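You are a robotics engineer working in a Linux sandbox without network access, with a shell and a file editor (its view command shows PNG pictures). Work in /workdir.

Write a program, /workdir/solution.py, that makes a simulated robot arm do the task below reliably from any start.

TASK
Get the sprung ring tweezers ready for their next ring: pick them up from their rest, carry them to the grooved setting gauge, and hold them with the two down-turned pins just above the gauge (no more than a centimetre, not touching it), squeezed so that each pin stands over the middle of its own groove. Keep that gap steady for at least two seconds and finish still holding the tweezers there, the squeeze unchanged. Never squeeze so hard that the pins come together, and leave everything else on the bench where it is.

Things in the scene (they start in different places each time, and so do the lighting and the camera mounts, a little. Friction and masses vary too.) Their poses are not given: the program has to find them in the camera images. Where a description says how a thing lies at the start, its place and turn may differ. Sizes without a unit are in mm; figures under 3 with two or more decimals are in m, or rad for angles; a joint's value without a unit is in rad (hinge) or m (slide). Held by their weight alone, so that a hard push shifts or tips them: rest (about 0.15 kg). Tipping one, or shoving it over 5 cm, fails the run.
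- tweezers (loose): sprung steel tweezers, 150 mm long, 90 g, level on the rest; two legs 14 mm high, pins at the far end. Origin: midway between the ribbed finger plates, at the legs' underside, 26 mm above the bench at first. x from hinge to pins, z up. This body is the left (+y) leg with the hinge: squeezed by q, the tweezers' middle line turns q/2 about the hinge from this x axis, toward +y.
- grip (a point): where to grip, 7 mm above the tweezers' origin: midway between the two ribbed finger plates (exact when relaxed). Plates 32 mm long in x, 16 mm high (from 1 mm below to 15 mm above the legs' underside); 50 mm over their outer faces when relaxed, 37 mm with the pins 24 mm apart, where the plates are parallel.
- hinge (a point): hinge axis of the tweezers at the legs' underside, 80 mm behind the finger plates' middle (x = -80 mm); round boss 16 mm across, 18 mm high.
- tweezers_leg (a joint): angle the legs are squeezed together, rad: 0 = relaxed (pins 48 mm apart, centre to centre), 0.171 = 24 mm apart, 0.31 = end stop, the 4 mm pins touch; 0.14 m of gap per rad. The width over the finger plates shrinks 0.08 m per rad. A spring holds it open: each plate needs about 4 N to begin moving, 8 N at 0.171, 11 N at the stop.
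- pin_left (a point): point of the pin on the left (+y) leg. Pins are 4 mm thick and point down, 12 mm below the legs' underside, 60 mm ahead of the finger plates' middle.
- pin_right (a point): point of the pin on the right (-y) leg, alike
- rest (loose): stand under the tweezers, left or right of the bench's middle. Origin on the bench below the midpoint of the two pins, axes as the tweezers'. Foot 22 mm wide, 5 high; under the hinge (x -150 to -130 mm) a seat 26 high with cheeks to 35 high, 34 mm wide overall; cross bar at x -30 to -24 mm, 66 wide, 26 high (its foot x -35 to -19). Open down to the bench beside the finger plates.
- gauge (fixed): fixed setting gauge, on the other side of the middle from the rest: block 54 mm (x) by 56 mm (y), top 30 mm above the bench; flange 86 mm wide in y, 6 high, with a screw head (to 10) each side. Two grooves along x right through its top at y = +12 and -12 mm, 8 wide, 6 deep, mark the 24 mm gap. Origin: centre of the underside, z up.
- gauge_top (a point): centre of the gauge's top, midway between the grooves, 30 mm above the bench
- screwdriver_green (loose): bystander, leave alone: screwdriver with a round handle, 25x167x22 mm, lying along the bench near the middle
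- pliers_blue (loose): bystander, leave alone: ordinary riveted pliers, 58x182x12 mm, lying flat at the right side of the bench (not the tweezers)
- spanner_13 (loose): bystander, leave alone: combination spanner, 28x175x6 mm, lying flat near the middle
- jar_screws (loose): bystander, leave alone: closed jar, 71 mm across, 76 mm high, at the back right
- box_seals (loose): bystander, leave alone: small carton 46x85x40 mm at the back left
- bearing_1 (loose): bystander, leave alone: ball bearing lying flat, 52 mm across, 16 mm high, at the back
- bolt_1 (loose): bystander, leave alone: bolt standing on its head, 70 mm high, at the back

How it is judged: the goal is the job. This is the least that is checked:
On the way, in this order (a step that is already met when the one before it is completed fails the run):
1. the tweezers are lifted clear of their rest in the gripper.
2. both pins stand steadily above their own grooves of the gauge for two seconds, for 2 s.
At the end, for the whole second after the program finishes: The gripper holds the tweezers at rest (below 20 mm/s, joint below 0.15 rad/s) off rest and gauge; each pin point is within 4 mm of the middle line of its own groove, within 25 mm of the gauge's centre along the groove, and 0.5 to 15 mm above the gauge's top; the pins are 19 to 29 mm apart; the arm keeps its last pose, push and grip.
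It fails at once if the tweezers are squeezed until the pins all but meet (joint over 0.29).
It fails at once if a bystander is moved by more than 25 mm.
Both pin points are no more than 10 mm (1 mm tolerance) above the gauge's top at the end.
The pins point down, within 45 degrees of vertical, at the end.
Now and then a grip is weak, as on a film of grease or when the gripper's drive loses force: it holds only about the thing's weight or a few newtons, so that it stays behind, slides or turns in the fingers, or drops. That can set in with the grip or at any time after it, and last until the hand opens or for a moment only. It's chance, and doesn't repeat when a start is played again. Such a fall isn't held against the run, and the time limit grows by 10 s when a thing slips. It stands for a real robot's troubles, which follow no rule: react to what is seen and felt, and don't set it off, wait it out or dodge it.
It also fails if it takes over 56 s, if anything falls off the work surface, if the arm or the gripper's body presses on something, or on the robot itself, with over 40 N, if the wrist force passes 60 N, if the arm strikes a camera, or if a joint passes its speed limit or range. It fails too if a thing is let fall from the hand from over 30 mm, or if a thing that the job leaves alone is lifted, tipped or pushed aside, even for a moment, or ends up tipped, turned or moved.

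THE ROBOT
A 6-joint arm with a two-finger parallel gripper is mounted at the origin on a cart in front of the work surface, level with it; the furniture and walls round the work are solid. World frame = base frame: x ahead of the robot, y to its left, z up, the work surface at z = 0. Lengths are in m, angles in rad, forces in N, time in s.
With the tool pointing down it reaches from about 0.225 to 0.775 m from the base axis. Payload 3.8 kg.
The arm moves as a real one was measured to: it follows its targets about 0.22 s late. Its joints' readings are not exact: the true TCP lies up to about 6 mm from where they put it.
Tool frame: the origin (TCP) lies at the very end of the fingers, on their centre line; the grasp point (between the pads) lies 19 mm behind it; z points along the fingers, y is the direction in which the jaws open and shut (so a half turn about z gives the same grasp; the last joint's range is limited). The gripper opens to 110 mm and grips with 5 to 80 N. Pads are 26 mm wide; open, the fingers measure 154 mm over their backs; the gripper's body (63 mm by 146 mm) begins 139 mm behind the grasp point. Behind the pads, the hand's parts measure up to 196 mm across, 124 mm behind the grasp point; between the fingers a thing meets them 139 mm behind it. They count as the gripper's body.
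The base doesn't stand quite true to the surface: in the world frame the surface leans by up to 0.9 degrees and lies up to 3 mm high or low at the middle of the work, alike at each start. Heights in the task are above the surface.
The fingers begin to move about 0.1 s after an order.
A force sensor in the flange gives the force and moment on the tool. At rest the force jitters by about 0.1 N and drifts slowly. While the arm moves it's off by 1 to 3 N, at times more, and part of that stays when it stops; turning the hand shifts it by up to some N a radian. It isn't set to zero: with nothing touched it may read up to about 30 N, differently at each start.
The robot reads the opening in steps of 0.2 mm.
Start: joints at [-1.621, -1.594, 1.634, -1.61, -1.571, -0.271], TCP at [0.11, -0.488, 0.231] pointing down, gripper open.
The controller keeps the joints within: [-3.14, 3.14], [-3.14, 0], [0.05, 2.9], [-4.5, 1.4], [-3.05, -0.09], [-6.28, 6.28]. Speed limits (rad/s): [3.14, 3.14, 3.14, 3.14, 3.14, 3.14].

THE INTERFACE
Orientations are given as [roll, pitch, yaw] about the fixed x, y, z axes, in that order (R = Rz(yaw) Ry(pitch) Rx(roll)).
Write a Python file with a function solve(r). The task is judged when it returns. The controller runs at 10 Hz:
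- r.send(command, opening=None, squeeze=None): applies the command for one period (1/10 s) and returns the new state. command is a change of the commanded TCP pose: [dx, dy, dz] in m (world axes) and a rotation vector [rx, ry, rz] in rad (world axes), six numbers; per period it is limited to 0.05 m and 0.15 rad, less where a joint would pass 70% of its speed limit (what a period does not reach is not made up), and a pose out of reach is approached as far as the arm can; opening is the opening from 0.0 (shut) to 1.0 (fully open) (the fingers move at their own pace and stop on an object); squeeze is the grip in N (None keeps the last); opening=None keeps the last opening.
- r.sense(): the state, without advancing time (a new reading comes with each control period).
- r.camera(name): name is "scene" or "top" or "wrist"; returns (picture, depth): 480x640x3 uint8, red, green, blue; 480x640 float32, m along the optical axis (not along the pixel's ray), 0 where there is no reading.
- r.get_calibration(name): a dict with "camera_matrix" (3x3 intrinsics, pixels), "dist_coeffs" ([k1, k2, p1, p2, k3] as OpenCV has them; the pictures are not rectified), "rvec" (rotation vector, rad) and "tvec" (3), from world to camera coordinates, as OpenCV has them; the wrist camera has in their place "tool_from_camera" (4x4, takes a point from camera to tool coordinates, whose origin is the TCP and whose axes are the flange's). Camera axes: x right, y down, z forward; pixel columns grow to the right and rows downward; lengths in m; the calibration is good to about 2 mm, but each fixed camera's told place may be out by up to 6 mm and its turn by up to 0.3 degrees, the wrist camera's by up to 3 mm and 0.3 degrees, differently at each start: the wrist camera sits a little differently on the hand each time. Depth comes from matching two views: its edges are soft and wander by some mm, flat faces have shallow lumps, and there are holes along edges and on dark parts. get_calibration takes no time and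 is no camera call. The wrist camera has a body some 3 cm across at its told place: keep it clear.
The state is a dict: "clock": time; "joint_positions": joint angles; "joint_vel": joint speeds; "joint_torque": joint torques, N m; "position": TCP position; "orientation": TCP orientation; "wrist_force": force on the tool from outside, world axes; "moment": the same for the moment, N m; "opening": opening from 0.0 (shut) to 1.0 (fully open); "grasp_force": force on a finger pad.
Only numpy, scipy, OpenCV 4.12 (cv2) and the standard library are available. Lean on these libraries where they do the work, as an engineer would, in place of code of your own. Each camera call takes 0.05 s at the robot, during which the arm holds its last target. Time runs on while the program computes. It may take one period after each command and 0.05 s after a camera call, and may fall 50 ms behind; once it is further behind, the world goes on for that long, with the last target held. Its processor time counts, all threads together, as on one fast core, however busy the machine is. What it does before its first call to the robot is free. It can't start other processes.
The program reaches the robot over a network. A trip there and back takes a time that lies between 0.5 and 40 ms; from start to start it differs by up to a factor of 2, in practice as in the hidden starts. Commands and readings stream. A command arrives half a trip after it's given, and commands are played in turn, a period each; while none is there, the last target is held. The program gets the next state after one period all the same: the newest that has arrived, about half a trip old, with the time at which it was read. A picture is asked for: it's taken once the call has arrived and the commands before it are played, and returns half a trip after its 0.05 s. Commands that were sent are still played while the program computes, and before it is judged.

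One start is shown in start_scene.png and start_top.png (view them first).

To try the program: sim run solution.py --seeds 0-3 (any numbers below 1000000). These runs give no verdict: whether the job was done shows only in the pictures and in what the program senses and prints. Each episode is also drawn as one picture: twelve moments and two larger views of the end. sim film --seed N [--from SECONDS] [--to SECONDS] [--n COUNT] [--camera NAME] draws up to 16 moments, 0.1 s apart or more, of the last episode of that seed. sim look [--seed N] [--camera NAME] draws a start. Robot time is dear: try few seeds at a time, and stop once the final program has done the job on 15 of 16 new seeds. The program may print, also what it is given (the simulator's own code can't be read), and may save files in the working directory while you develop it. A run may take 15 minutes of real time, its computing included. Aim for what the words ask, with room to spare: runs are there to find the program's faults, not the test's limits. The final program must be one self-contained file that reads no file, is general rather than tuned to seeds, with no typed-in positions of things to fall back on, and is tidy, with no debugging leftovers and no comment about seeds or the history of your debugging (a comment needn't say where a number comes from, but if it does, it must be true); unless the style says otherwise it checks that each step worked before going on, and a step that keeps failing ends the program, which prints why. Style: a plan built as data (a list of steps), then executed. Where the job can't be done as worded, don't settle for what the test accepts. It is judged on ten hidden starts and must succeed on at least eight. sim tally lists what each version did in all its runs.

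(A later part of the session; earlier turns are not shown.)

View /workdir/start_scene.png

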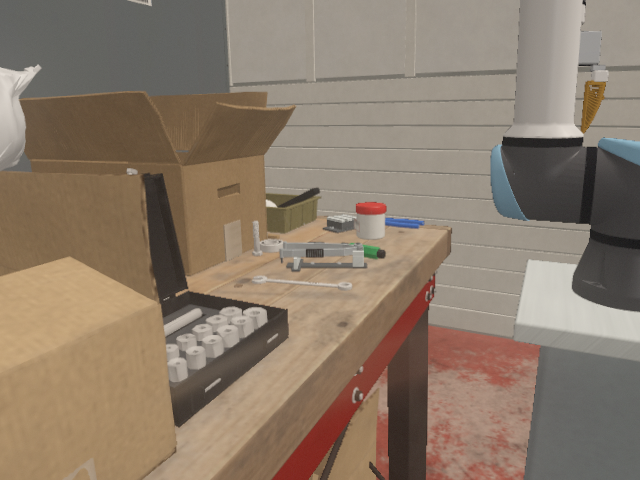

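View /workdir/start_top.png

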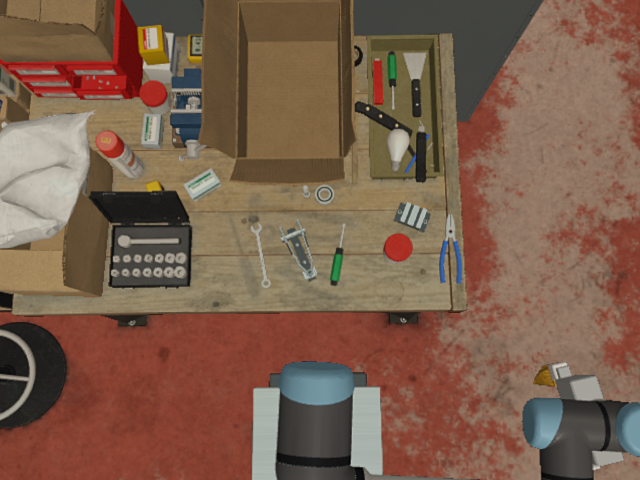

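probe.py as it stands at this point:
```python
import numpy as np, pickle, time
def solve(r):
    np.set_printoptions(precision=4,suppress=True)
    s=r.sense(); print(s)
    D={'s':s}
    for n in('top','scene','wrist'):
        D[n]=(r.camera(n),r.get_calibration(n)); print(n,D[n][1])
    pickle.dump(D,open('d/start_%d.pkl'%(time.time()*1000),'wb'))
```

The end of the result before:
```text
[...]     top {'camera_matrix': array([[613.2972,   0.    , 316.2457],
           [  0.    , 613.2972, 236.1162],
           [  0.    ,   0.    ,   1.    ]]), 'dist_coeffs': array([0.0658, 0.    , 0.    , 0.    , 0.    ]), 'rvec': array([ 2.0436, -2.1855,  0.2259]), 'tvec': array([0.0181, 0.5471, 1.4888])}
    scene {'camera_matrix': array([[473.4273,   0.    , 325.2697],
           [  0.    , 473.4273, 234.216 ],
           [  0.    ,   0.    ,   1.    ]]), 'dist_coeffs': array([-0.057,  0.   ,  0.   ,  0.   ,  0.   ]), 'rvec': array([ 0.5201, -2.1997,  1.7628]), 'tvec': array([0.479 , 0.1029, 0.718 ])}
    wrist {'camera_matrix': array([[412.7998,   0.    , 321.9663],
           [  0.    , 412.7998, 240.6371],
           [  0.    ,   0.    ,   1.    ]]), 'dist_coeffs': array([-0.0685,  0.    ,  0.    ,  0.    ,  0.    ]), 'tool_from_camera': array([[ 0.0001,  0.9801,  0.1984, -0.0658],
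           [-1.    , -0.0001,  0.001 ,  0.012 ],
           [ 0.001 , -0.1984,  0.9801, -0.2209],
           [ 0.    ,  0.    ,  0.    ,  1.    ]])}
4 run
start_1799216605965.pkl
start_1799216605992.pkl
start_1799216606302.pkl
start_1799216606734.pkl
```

```bash
cd /workdir; cat > an.py <<'E'
import pickle,glob,cv2,numpy as np
out=[]
for f in sorted(glob.glob('d/start*')):
    D=pickle.load(open(f,'rb'))
    (im,d),c=D['top']
    u,v=np.meshgrid(np.arange(640.),np.arange(480.))
    n=cv2.undistortPoints(np.stack([u,v],-1).reshape(-1,1,2),c['camera_matrix'],c['dist_coeffs']).reshape(480,640,2)
    P=np.dstack([n*d[...,None],d]); R=cv2.Rodrigues(c['rvec'])[0]
    W=(P-c['tvec'])@R
    z=W[...,2]
    h=cv2.applyColorMap(np.clip((z+.01)/.06*255,0,255).astype('u1'),cv2.COLORMAP_JET); h[d==0]=0
    out.append(np.hstack([cv2.resize(a[130:330,130:490],None,fx=2,fy=2,interpolation=0) for a in (im[...,::-1],h)]))
    print('cam',-R.T@c['tvec'])
    for y in np.arange(-.5,.5,.1):
        m=(d>0)&(abs(W[...,1]-y)<.05)&(z>.09)&(W[...,0]>.3)
        if m.any():
            x=W[...,0][m]; print('%.1f'%y,'xmin %.3f'%np.percentile(x,1),'z there %.3f'%np.median(z[m][x<np.percentile(x,3)]),'zmax %.3f'%z[m].max(),end=' | ')
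    print()
cv2.imwrite('m.png',np.vstack(out[:3]))
E
python3 an.py
```

View /workdir/m.png

```text
cam [ 0.2156724  -0.00432589  1.60165447]
-0.3 xmin 0.669 z there 0.093 zmax 0.098 | -0.2 xmin 0.854 z there nan zmax 0.090 | -0.1 xmin 0.638 z there 0.253 zmax 0.307 | -0.0 xmin 0.612 z there 0.277 zmax 0.287 | 0.1 xmin 0.612 z there 0.276 zmax 0.286 | 0.2 xmin 0.630 z there 0.261 zmax 0.319 | 0.3 xmin 0.594 z there 0.110 zmax 0.303 | 0.4 xmin 0.596 z there 0.101 zmax 0.207 | 
cam [ 0.23092907 -0.00478667  1.59659352]
-0.1 xmin 0.622 z there 0.257 zmax 0.296 | -0.0 xmin 0.604 z there 0.268 zmax 0.281 | 0.1 xmin 0.604 z there 0.270 zmax 0.278 | 0.2 xmin 0.628 z there 0.243 zmax 0.309 | 0.3 xmin 0.589 z there 0.114 zmax 0.293 | 0.4 xmin 0.585 z there 0.156 zmax 0.195 | 
cam [0.23132535 0.00217545 1.56928642]
-0.3 xmin 0.659 z there 0.093 zmax 0.093 | -0.1 xmin 0.630 z there 0.224 zmax 0.294 | -0.0 xmin 0.601 z there 0.273 zmax 0.281 | 0.1 xmin 0.599 z there 0.267 zmax 0.279 | 0.2 xmin 0.614 z there 0.253 zmax 0.305 | 0.3 xmin 0.587 z there 0.116 zmax 0.296 | 0.4 xmin 0.581 z there 0.099 zmax 0.200 | 
cam [0.22943666 0.00300127 1.57275197]
-0.3 xmin 0.662 z there 0.092 zmax 0.098 | -0.1 xmin 0.630 z there 0.234 zmax 0.297 | -0.0 xmin 0.602 z there 0.271 zmax 0.282 | 0.1 xmin 0.599 z there 0.270 zmax 0.278 | 0.2 xmin 0.611 z there 0.268 zmax 0.308 | 0.3 xmin 0.587 z there 0.170 zmax 0.309 | 0.4 xmin 0.585 z there 0.157 zmax 0.202 | 
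numpy/_core/fromnumeric.py:3860: RuntimeWarning: Mean of empty slice.
  return _methods._mean(a, axis=axis, dtype=dtype,
numpy/_core/_methods.py:144: RuntimeWarning: invalid value encountered in scalar divide
  ret = ret.dtype.type(ret / rcount)
```

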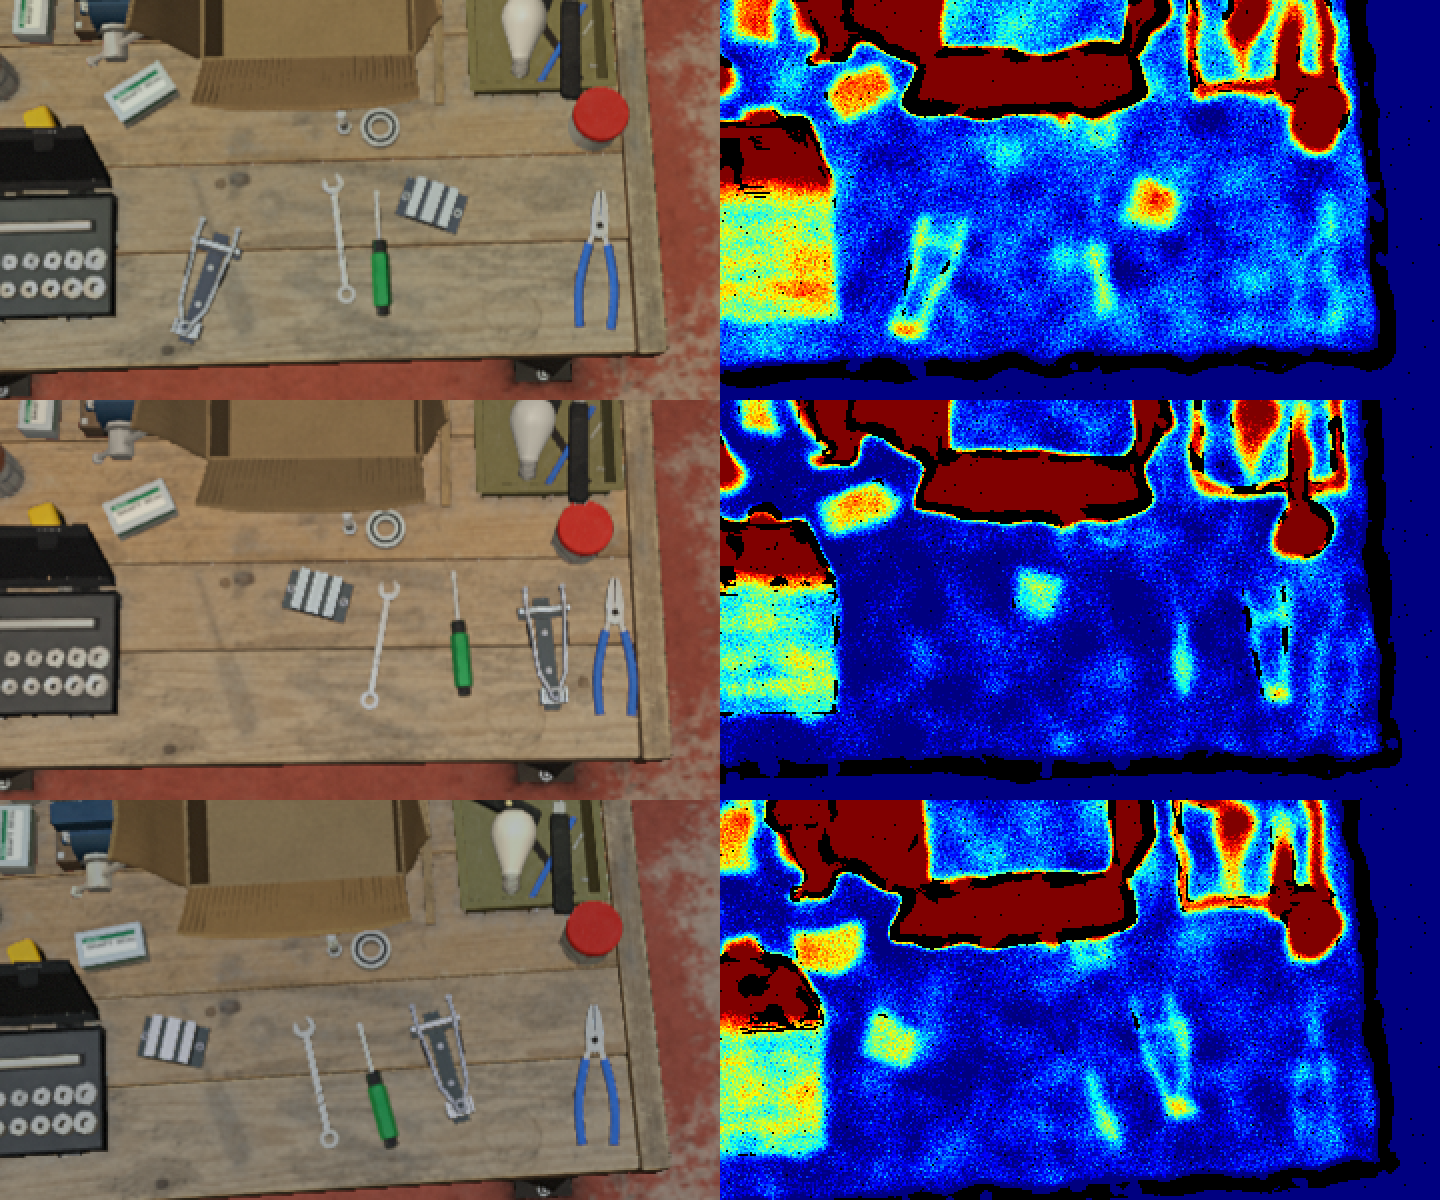

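```bash
cd /workdir; cat > an2.py <<'E'
import pickle,glob,cv2,numpy as np
out=[]
for f in sorted(glob.glob('d/start*')):
    D=pickle.load(open(f,'rb'))
    (im,d),c=D['top']
    X,Y=np.meshgrid(np.arange(.68,.33,-.001),np.arange(.35,-.45,-.001),indexing='ij')
    p=cv2.projectPoints(np.dstack([X,Y,X*0+.03]).reshape(-1,3),c['rvec'],c['tvec'],c['camera_matrix'],c['dist_coeffs'])[0].reshape(*X.shape,2).astype('f4')
    out.append(cv2.remap(im[...,::-1],p,None,cv2.INTER_CUBIC))
cv2.imwrite('m.png',np.vstack([np.hstack(out[:2]),np.hstack(out[2:])]))
E
python3 an2.py
```

View /workdir/m.png

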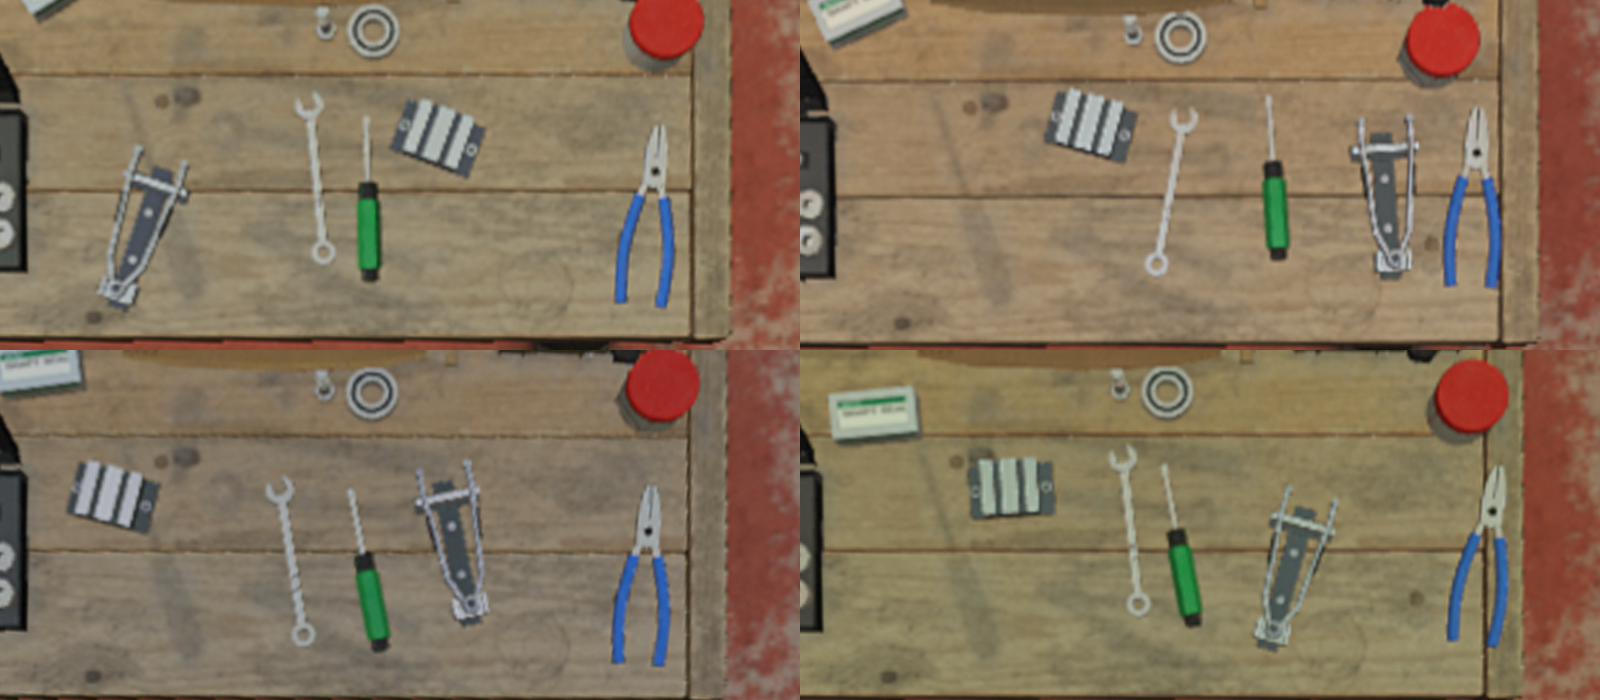

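```bash
cd /workdir; cat > probe.py <<'E'
import numpy as np, pickle, time
from scipy.spatial.transform import Rotation as Ro
def solve(r):
    np.set_printoptions(precision=4,suppress=True,linewidth=200)
    D={}
    def move(p,yaw,v=.25,op=None,sq=None):
        s=r.sense(); R=Ro.from_euler('xyz',[np.pi,0,yaw+np.pi])
        d=np.r_[np.array(p)-s['position'],(R*Ro.from_euler('xyz',s['orientation']).inv()).as_rotvec()]
        n=int(max(np.linalg.norm(d[:3])/v*15,np.linalg.norm(d[3:])/.9*15,4))
        t=np.linspace(0,1,n+1); w=np.diff(3*t*t-2*t**3)
        for k in w: r.send(d*k,op,sq)
        for i in range(6):
            s=r.send(np.zeros(6)); print('  ',np.round((s['position']-p)*1e3,1),end='')
        print('\nt',s['clock'],s['wrist_force'],s['opening'],s['grasp_force'])
    def snap(k):
        D[k]=(r.camera('wrist'),r.sense(),r.get_calibration('wrist'))
    g=np.array([.478,-.145]); yw=-.27
    move([*g,.14],yw,op=.7); snap('a')
    move([*(g-.04*np.array([np.cos(yw),np.sin(yw)])),.07],yw); snap('b')
    move([*g,.06],yw); snap('c')
    move([.483,.139,.10],.02); snap('d')
    move([.483,.139,.045],.02,op=.33); snap('e')
    pickle.dump(D,open('d/p1.pkl','wb'))
E
sim run probe.py --seeds 1; python3 -c "
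import pickle,cv2,numpy as np
D=pickle.load(open('d/p1.pkl','rb'))
o=[]
for k in 'abde':
    im,d=D[k][0]; h=cv2.applyColorMap(np.clip((d-np.median(d[50:200])+.06)/.09*255,0,255).astype('u1'),cv2.COLORMAP_JET); h[d==0]=0
    o.append(np.hstack([im[...,::-1],h]))
cv2.imwrite('m.png',np.vstack(o))
cv2.imwrite('m2.png',cv2.resize(D['b'][0][0][:420,150:500,::-1],None,fx=3,fy=3,interpolation=2))
"
```

View /workdir/m.png

View /workdir/m2.png

```text
seed 1: ran (10.46 s)
  peaks (forces smoothed over 0.04 s; joint_speed as a share of its limit): {'wrist_N': 1.61, 'joint_speed': 0.2}
  printed:
       [-3.1 -3.   0.8]   [-1.3 -1.2  0.3]   [-0.5 -0.5  0.1]   [-0.2 -0.2  0.1]   [-0.1 -0.1  0. ]   [-0. -0.  0.]
    t 3.6 [ 3.668   1.5558 -2.8788] 0.6997375565610859 0.0
       [ 9.6 -2.9 16.6]   [ 4.2 -1.2  7.2]   [ 1.7 -0.5  3. ]   [ 0.7 -0.2  1.2]   [ 0.3 -0.1  0.5]   [0.1 0.  0.2]
    t 4.65 [ 3.7146  0.4515 -2.2281] 0.6997375565610859 0.0
       [-9.5  2.5  2.5]   [-4.2  1.1  1. ]   [-1.8  0.5  0.3]   [-0.8  0.2  0. ]   [-0.4  0.1 -0.1]   [-0.2  0.1 -0.1]
    t 5.7 [ 3.1015  1.143  -2.3662] 0.6997375565610859 0.0
       [ 0.1 -7.1 -1. ]   [ 0.1 -3.  -0.4]   [ 0.1 -1.2 -0.2]   [ 0.1 -0.5 -0.1]   [ 0.1 -0.2 -0. ]   [ 0.1 -0.1 -0.1]
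    t 8.05 [ 3.5615  2.8751 -2.1392] 0.6997375565610859 0.0
       [ 0.2 -0.  13.2]   [-0.   0.   5.7]   [0.  0.  2.4]   [-0.   0.   0.9]   [-0.   0.   0.4]   [0.  0.  0.2]
    t 9.1 [ 2.9034  3.1402 -2.4873] 0.32946606334841627 0.0
seed 1 drawn, picture: /workdir/pics/film_5_1.png
1 run
```

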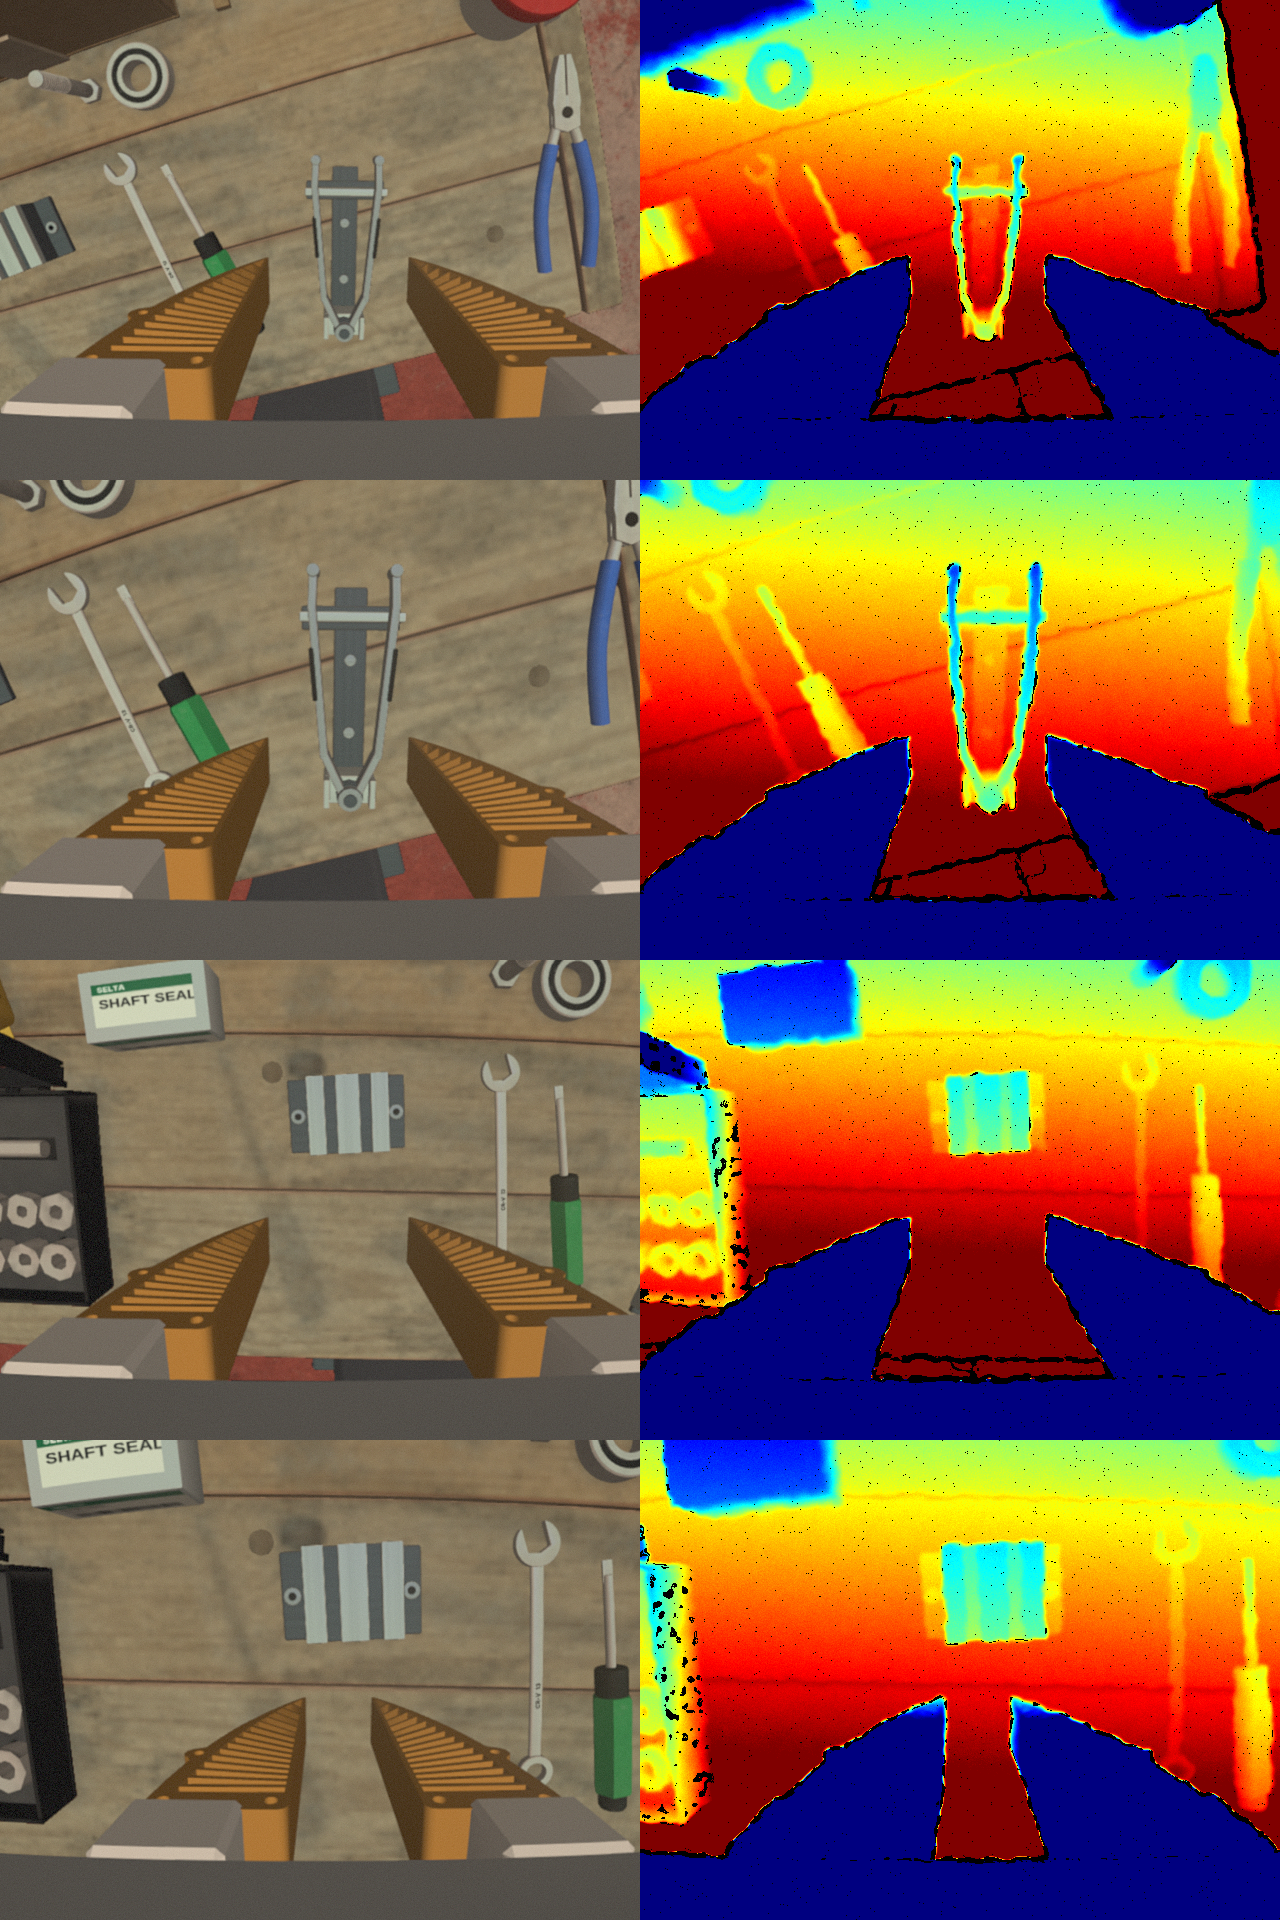

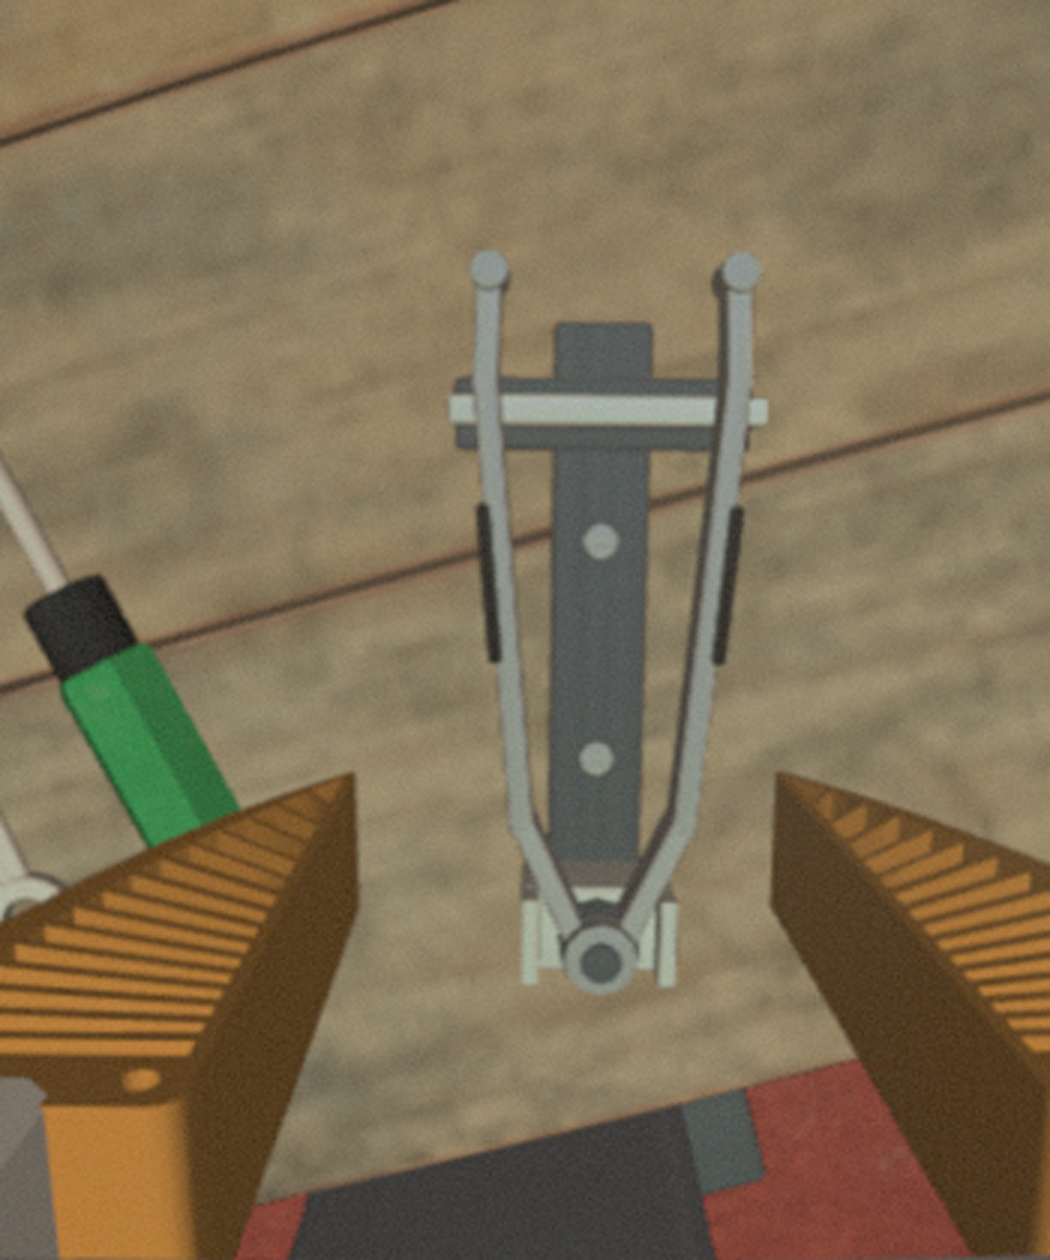

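```bash
cd /workdir; cat > an3.py <<'E'
import pickle,cv2,numpy as np
from scipy.spatial.transform import Rotation as Ro
np.set_printoptions(precision=4,suppress=True,linewidth=200)
D=pickle.load(open('d/p1.pkl','rb'))
for k in 'abcde':
    (im,d),s,c=D[k]
    u,v=np.meshgrid(np.arange(640.),np.arange(480.))
    n=cv2.undistortPoints(np.stack([u,v],-1).reshape(-1,1,2),c['camera_matrix'],c['dist_coeffs']).reshape(480,640,2)
    P=np.dstack([n*d[...,None],d]); T=c['tool_from_camera']; Pt=P@T[:3,:3].T+T[:3,3]
    m=(d>0)&(Pt[...,2]>-.07)&(Pt[...,2]<-.015)&(abs(Pt[...,0])<.007)
    y=Pt[...,1][m]; print(k,'fing',np.median(y[y>0]),np.median(y[y<0]),s['opening']*.055,len(y))
    E=np.eye(4);E[:3,:3]=Ro.from_euler('xyz',s['orientation']).as_matrix();E[:3,3]=s['position']; W=E@T
    Pw=P@W[:3,:3].T+W[:3,3]
    m=(d>0)&(abs(Pw[...,2])<.01)&(Pw[...,0]>.38); A=np.c_[Pw[m][:,:2]-[.48,s['position'][1]],np.ones(m.sum())]; z=Pw[m][:,2]; w=np.ones(len(z),bool)
    for i in range(4): p=np.linalg.lstsq(A[w],z[w],rcond=None)[0]; w=abs(A@p-z)<.002
    print(' plane',p,np.std((A@p-z)[w]))
    if k in 'bce':
        yw=-.27 if k!='e' else .02; g=np.array([.478,-.145] if k!='e' else [.543,.139])
        X,Y=np.meshgrid(np.arange(.075,-.1,-.0002),np.arange(.05,-.05,-.0002),indexing='ij')
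        xw=g[0]+X*np.cos(yw)-Y*np.sin(yw);yy=g[1]+X*np.sin(yw)+Y*np.cos(yw)
        b=p[0]*(xw-.48)+p[1]*(yy-s['position'][1])+p[2]
        Q=(np.dstack([xw,yy,b+(.04 if k!='e' else .03)])-W[:3,3])@W[:3,:3]
        px=cv2.projectPoints(Q.reshape(-1,3),np.zeros(3),np.zeros(3),c['camera_matrix'],c['dist_coeffs'])[0].reshape(*X.shape,2).astype('f4')
        o=cv2.remap(im[...,::-1],px,None,2); h=cv2.remap(np.where(d>0,Pw[...,2],np.nan).astype('f4'),px,None,0)-b
        hh=cv2.applyColorMap(np.clip(np.nan_to_num(h-.024)/.024*255,0,255).astype('u1'),cv2.COLORMAP_JET)
        cv2.imwrite(f'o{k}.png',np.hstack([o,hh]))
        if k=='b':
            for row in (75,150,300,450,550,770): print(row,np.round(h[row,90:190:4]*1e3,1))
        if k=='e': print(np.round(np.nanmedian(h[300:450,90:410:8],0)*1e3,1))
cv2.imwrite('m.png',np.hstack([cv2.imread('ob.png'),cv2.imread('oe.png')]))
E
python3 an3.py
```

View /workdir/m.png

```text
a fing 0.04150761646310128 -0.03525647556334677 0.03848556561085973 1602
 plane [ 0.0023 -0.0156  0.0045] 0.0008086379760850218
b fing 0.04134737960390743 -0.03511831300331602 0.03848556561085973 1676
 plane [ 0.0008 -0.0155  0.004 ] 0.0007592724913494032
75 [ 0.6  0.1 -1.  -0.9 -0.4  2.1 -0.3  0.3 -0.2 -1.2 -0.8 -0.6  0.2  2.4  5.4  nan 26.7 32.7 39.3 41.8 38.8 35.  28.5 11.3  4.1]
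150 [ 0.3  0.3  0.8  0.2  0.6 -0.1  0.4 -1.7  0.3 -0.6 -0.3  0.9  2.1  7.1 15.4 32.6 36.8 40.5 37.8 33.3 16.1  8.2  4.1  3.1  2.3]
300 [ 0.6 -0.  -0.7 -0.8 -0.2 -0.7 -0.4 -0.8 -1.6 -1.4  0.7 -0.  -0.1  0.9  9.2 20.8 31.4 39.3 40.1 40.7 37.9 35.4 31.4  nan 14.4]
450 [-0.6 -1.  -0.1 -0.7  0.   0.3 -0.2 -0.5 -0.8 -0.7  0.5  0.   0.2 -0.2  0.8 -0.6  1.8  7.2 15.6 33.7 37.4 38.1 37.8 34.6 27.4]
550 [ 0.2 -0.4 -0.3 -0.2  0.5  0.1  0.3  1.1 -0.2 -0.9 -0.9  1.3  0.1 -1.   0.1 -0.3  0.3  0.7 -0.9  1.3  2.4  8.4 27.8 35.4 39.4]
770 [ 0.1 -0.6  0.  -1.4 -0.2 -0.4  0.4  0.3 -0.8 -0.2 -0.9  0.1 -0.2 -1.7 -0.5 -0.3 -0.1  nan -0.1  0.1 -0.   0.6  0.5  3.3  7.1]
c fing 0.04155303078757341 -0.035234124547974185 0.03848556561085973 1633
 plane [ 0.002  -0.0155  0.0042] 0.0007571123025749645
d fing 0.04154054528289952 -0.03508833911224292 0.03848556561085973 1704
 plane [ 0.0074 -0.0131  0.0024] 0.0007788996989175396
e fing 0.021504158419023915 -0.014533210444384633 0.018120633484162894 821
 plane [ 0.0072 -0.0133  0.0022] 0.0007458987807789961
[ 6.4  6.6  6.6  6.5  6.7 11.2 24.8 29.6 30.1 30.3 30.1 30.2 29.9 26.2 24.2 24.  24.3 25.  27.5 29.8 30.  30.3 30.4 30.1 30.3 30.2 29.9 29.6 26.5 24.3 23.9 24.3 26.4 29.  30.1 30.  30.3 30.  30.1
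 28.9]
```

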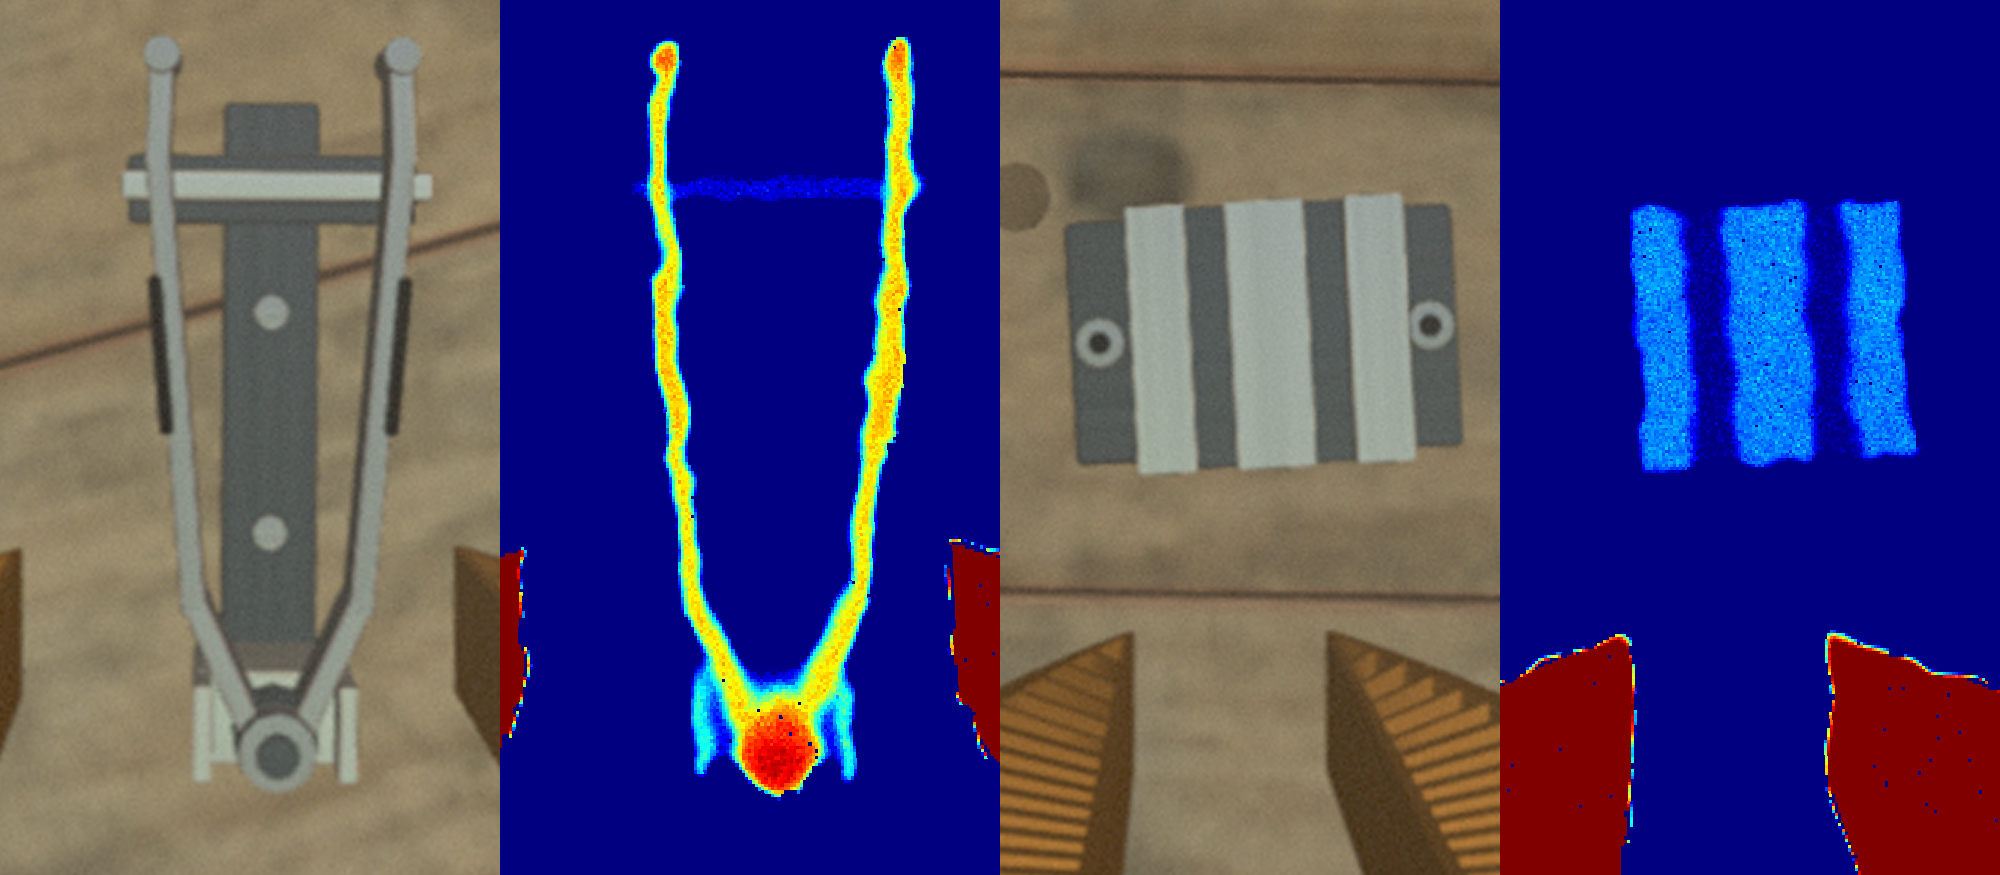

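```bash
cd /workdir; python3 - <<'E'
s=open('probe.py').read()
s=s[:s.index("    g=np.array")]+'''
    yw=-.276; ex=np.array([np.cos(yw),np.sin(yw)]); ey=np.array([-ex[1],ex[0]])
    g=np.array([.478,-.145])+.004*ex+(-.006+.0031)*ey*1
    move([*g,.09],yw,op=.65); snap('a')
    move([*g,.0165],yw,v=.1); snap('b')
    for i in range(12):
        s=r.send(np.zeros(6),.336,20); print(s['clock'],s['opening']*110,s['grasp_force'],s['wrist_force'],s['moment'])
    snap('c')
    move([*g,.06],yw,v=.08); snap('d'); snap('d2')
    move([.44,.139,.06],.02,v=.2); snap('e'); snap('e2')
    move([.483,.139,.05],.02,v=.1); snap('f');snap('f2')
    for o in (.32,.35,.336):
      for i in range(5):
        s=r.send(np.zeros(6),o,20); print(s['clock'],s['opening']*110,s['grasp_force'],s['wrist_force'],s['moment'])
      snap('g%d'%(o*1000))
    pickle.dump(D,open('d/p2.pkl','wb'))
'''
open('probe.py','w').write(s)
E
sim run probe.py --seeds 1; python3 -c "
import pickle,cv2,numpy as np
D=pickle.load(open('d/p2.pkl','rb'))
o=[]
for k in 'bcef':
    im,d=D[k][0]; h=cv2.applyColorMap(np.clip((d-.18)/.12*255,0,255).astype('u1'),cv2.COLORMAP_JET); h[d==0]=0
    o.append(cv2.resize(np.vstack([im[60:440,220:460,::-1],h[60:440,220:460]]),None,fx=2,fy=2))
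cv2.imwrite('m.png',np.hstack(o))
"
```

View /workdir/m.png

```text
seed 1: ran (15.31 s)
  peaks (forces smoothed over 0.04 s; joint_speed as a share of its limit): {'wrist_N': 1.3, 'joint_speed': 0.18}
  printed:
       [-3.  -2.7  1.2]   [-1.3 -1.2  0.5]   [-0.5 -0.5  0.2]   [-0.2 -0.2  0.1]   [-0.1 -0.1  0.1]   [-0. -0.  0.]
    t 3.7 [ 3.7968  1.4354 -2.9274] 0.6498642533936652 0.0
       [0.  0.  3.9]   [0.  0.1 1.7]   [0.  0.  0.7]   [0.  0.  0.3]   [0.  0.  0.1]   [0.  0.  0.1]
    t 5.45 [ 3.6696  1.5371 -1.6664] 0.6498642533936652 0.0
    5.6 71.48506787330317 0.0 [ 3.6085  1.7888 -1.5181] [-0.013  -0.0663 -0.0531]
    5.7 47.37963800904977 5.620312444759872 [ 3.2922  1.8259 -1.5905] [ 0.0434  0.026  -0.0571]
    5.8 38.40244343891403 7.5570621672954985 [ 3.8154  1.7329 -1.1917] [ 0.0454 -0.1041 -0.0449]
    5.9 37.2387330316742 7.802504553664562 [ 3.8118  1.748  -1.1879] [ 0.0509 -0.1161 -0.0427]
    6.0 37.2387330316742 7.833086589958054 [ 3.2562  1.4638 -1.2014] [ 0.0494 -0.106  -0.0493]
    6.1 37.0724886877828 7.847448265357215 [ 3.5411  1.8143 -0.8672] [ 0.0565 -0.1124 -0.0519]
    6.2 37.0724886877828 7.848805225273594 [ 3.726   1.9143 -1.0785] [ 0.0554 -0.1124 -0.0456]
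    6.3 37.0724886877828 7.848516262375398 [ 3.803   1.6105 -1.3202] [ 0.0525 -0.1131 -0.0441]
    6.4 37.0724886877828 7.848527448561242 [ 3.6275  1.5428 -1.147 ] [ 0.0557 -0.1118 -0.041 ]
    6.5 37.0724886877828 7.848489521535669 [ 3.6046  1.6957 -1.1829] [ 0.0582 -0.1066 -0.0392]
    6.6 37.0724886877828 7.848316750027209 [ 3.846   1.9295 -1.3309] [ 0.058  -0.1199 -0.044 ]
    6.7 37.0724886877828 7.8483470521914 [ 3.6547  1.6949 -1.3332] [ 0.056  -0.1089 -0.0533]
       [ 0.1 -0.1 -4.1]   [ 0.  -0.  -1.8]   [-0.  -0.  -0.8]   [-0.1  0.  -0.4]   [-0.1  0.  -0.2]   [-0.1  0.  -0.1]
    t 8.15 [ 4.193   0.9334 -3.0718] 0.33702262443438913 7.67577112399735
       [ 0.8 -4.8  0. ]   [ 0.3 -2.1  0. ]   [ 0.1 -0.9  0. ]   [ 0.  -0.4  0. ]   [-0.  -0.2  0. ]   [ 0.  -0.1  0. ]
    t 10.9583 [ 4.008   3.2534 -3.568 ] 0.33702262443438913 7.6754073584672255
       [-6.2 -0.   1.5]   [-2.7  0.   0.7]   [-1.2  0.   0.2]   [-0.5  0.   0.1]   [-0.2  0.  -0. ]   [-0.1  0.  -0. ]
    t 12.2583 [ 3.0058  3.1823 -3.1538] 0.33702262443438913 7.675301647113315
    12.4583 37.0724886877828 7.67535125040439 [ 2.7654  2.6699 -3.0947] [-0.0043 -0.1147 -0.0543]
    12.5583 35.576289592760176 8.202702244813093 [ 3.1855  2.8352 -3.2516] [-0.0001 -0.1061 -0.0615]
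    12.6583 35.41004524886878 8.247428288734401 [ 2.6503  2.86   -3.0784] [-0.0076 -0.1097 -0.0611]
    12.7583 35.41004524886878 8.252564877307945 [ 2.9467  3.2254 -3.0811] [ 0.0063 -0.1076 -0.057 ]
    12.8583 35.41004524886878 8.25284430015386 [ 2.666   2.9196 -2.8416] [ 0.0063 -0.1009 -0.0579]
    13.0083 35.41004524886878 8.251624772330498 [ 2.7514  2.7745 -3.0363] [ 0.001  -0.1139 -0.0593]
    13.1083 38.23619909502263 7.293576840124842 [ 2.8659  3.0233 -2.866 ] [ 0.0005 -0.1005 -0.0646]
    13.2083 38.568687782805426 7.2200566238990405 [ 2.7848  2.8529 -2.6142] [-0.0089 -0.105  -0.0636]
    13.3083 38.73493212669683 7.211122921690958 [ 3.0609  2.8257 -2.8549] [-0.0056 -0.1082 -0.0592]
    13.4083 38.73493212669683 7.2102192767437145 [ 2.8412  2.7602 -3.1441] [ 0.005  -0.1029 -0.0569]
    13.5583 38.73493212669683 7.210868616539301 [ 2.943   3.0262 -2.877 ] [-0.0123 -0.1077 -0.0686]
    13.6583 37.40497737556561 7.665604917226858 [ 2.8505  3.0421 -2.9091] [-0.0048 -0.1128 -0.0642]
    13.7583 37.2387330316742 7.702433890532774 [ 2.6979  2.9681 -2.7172] [-0.0045 -0.0996 -0.0613]
    13.8583 37.0724886877828 7.706804568377379 [ 2.9812  3.2388 -3.1094] [-0.0035 -0.1098 -0.0621]
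    13.9583 37.0724886877828 7.707254643335375 [ 2.7435  2.9408 -3.0396] [-0.0034 -0.106  -0.0589]
seed 1 drawn, picture: /workdir/pics/film_6_1.png
1 run
```

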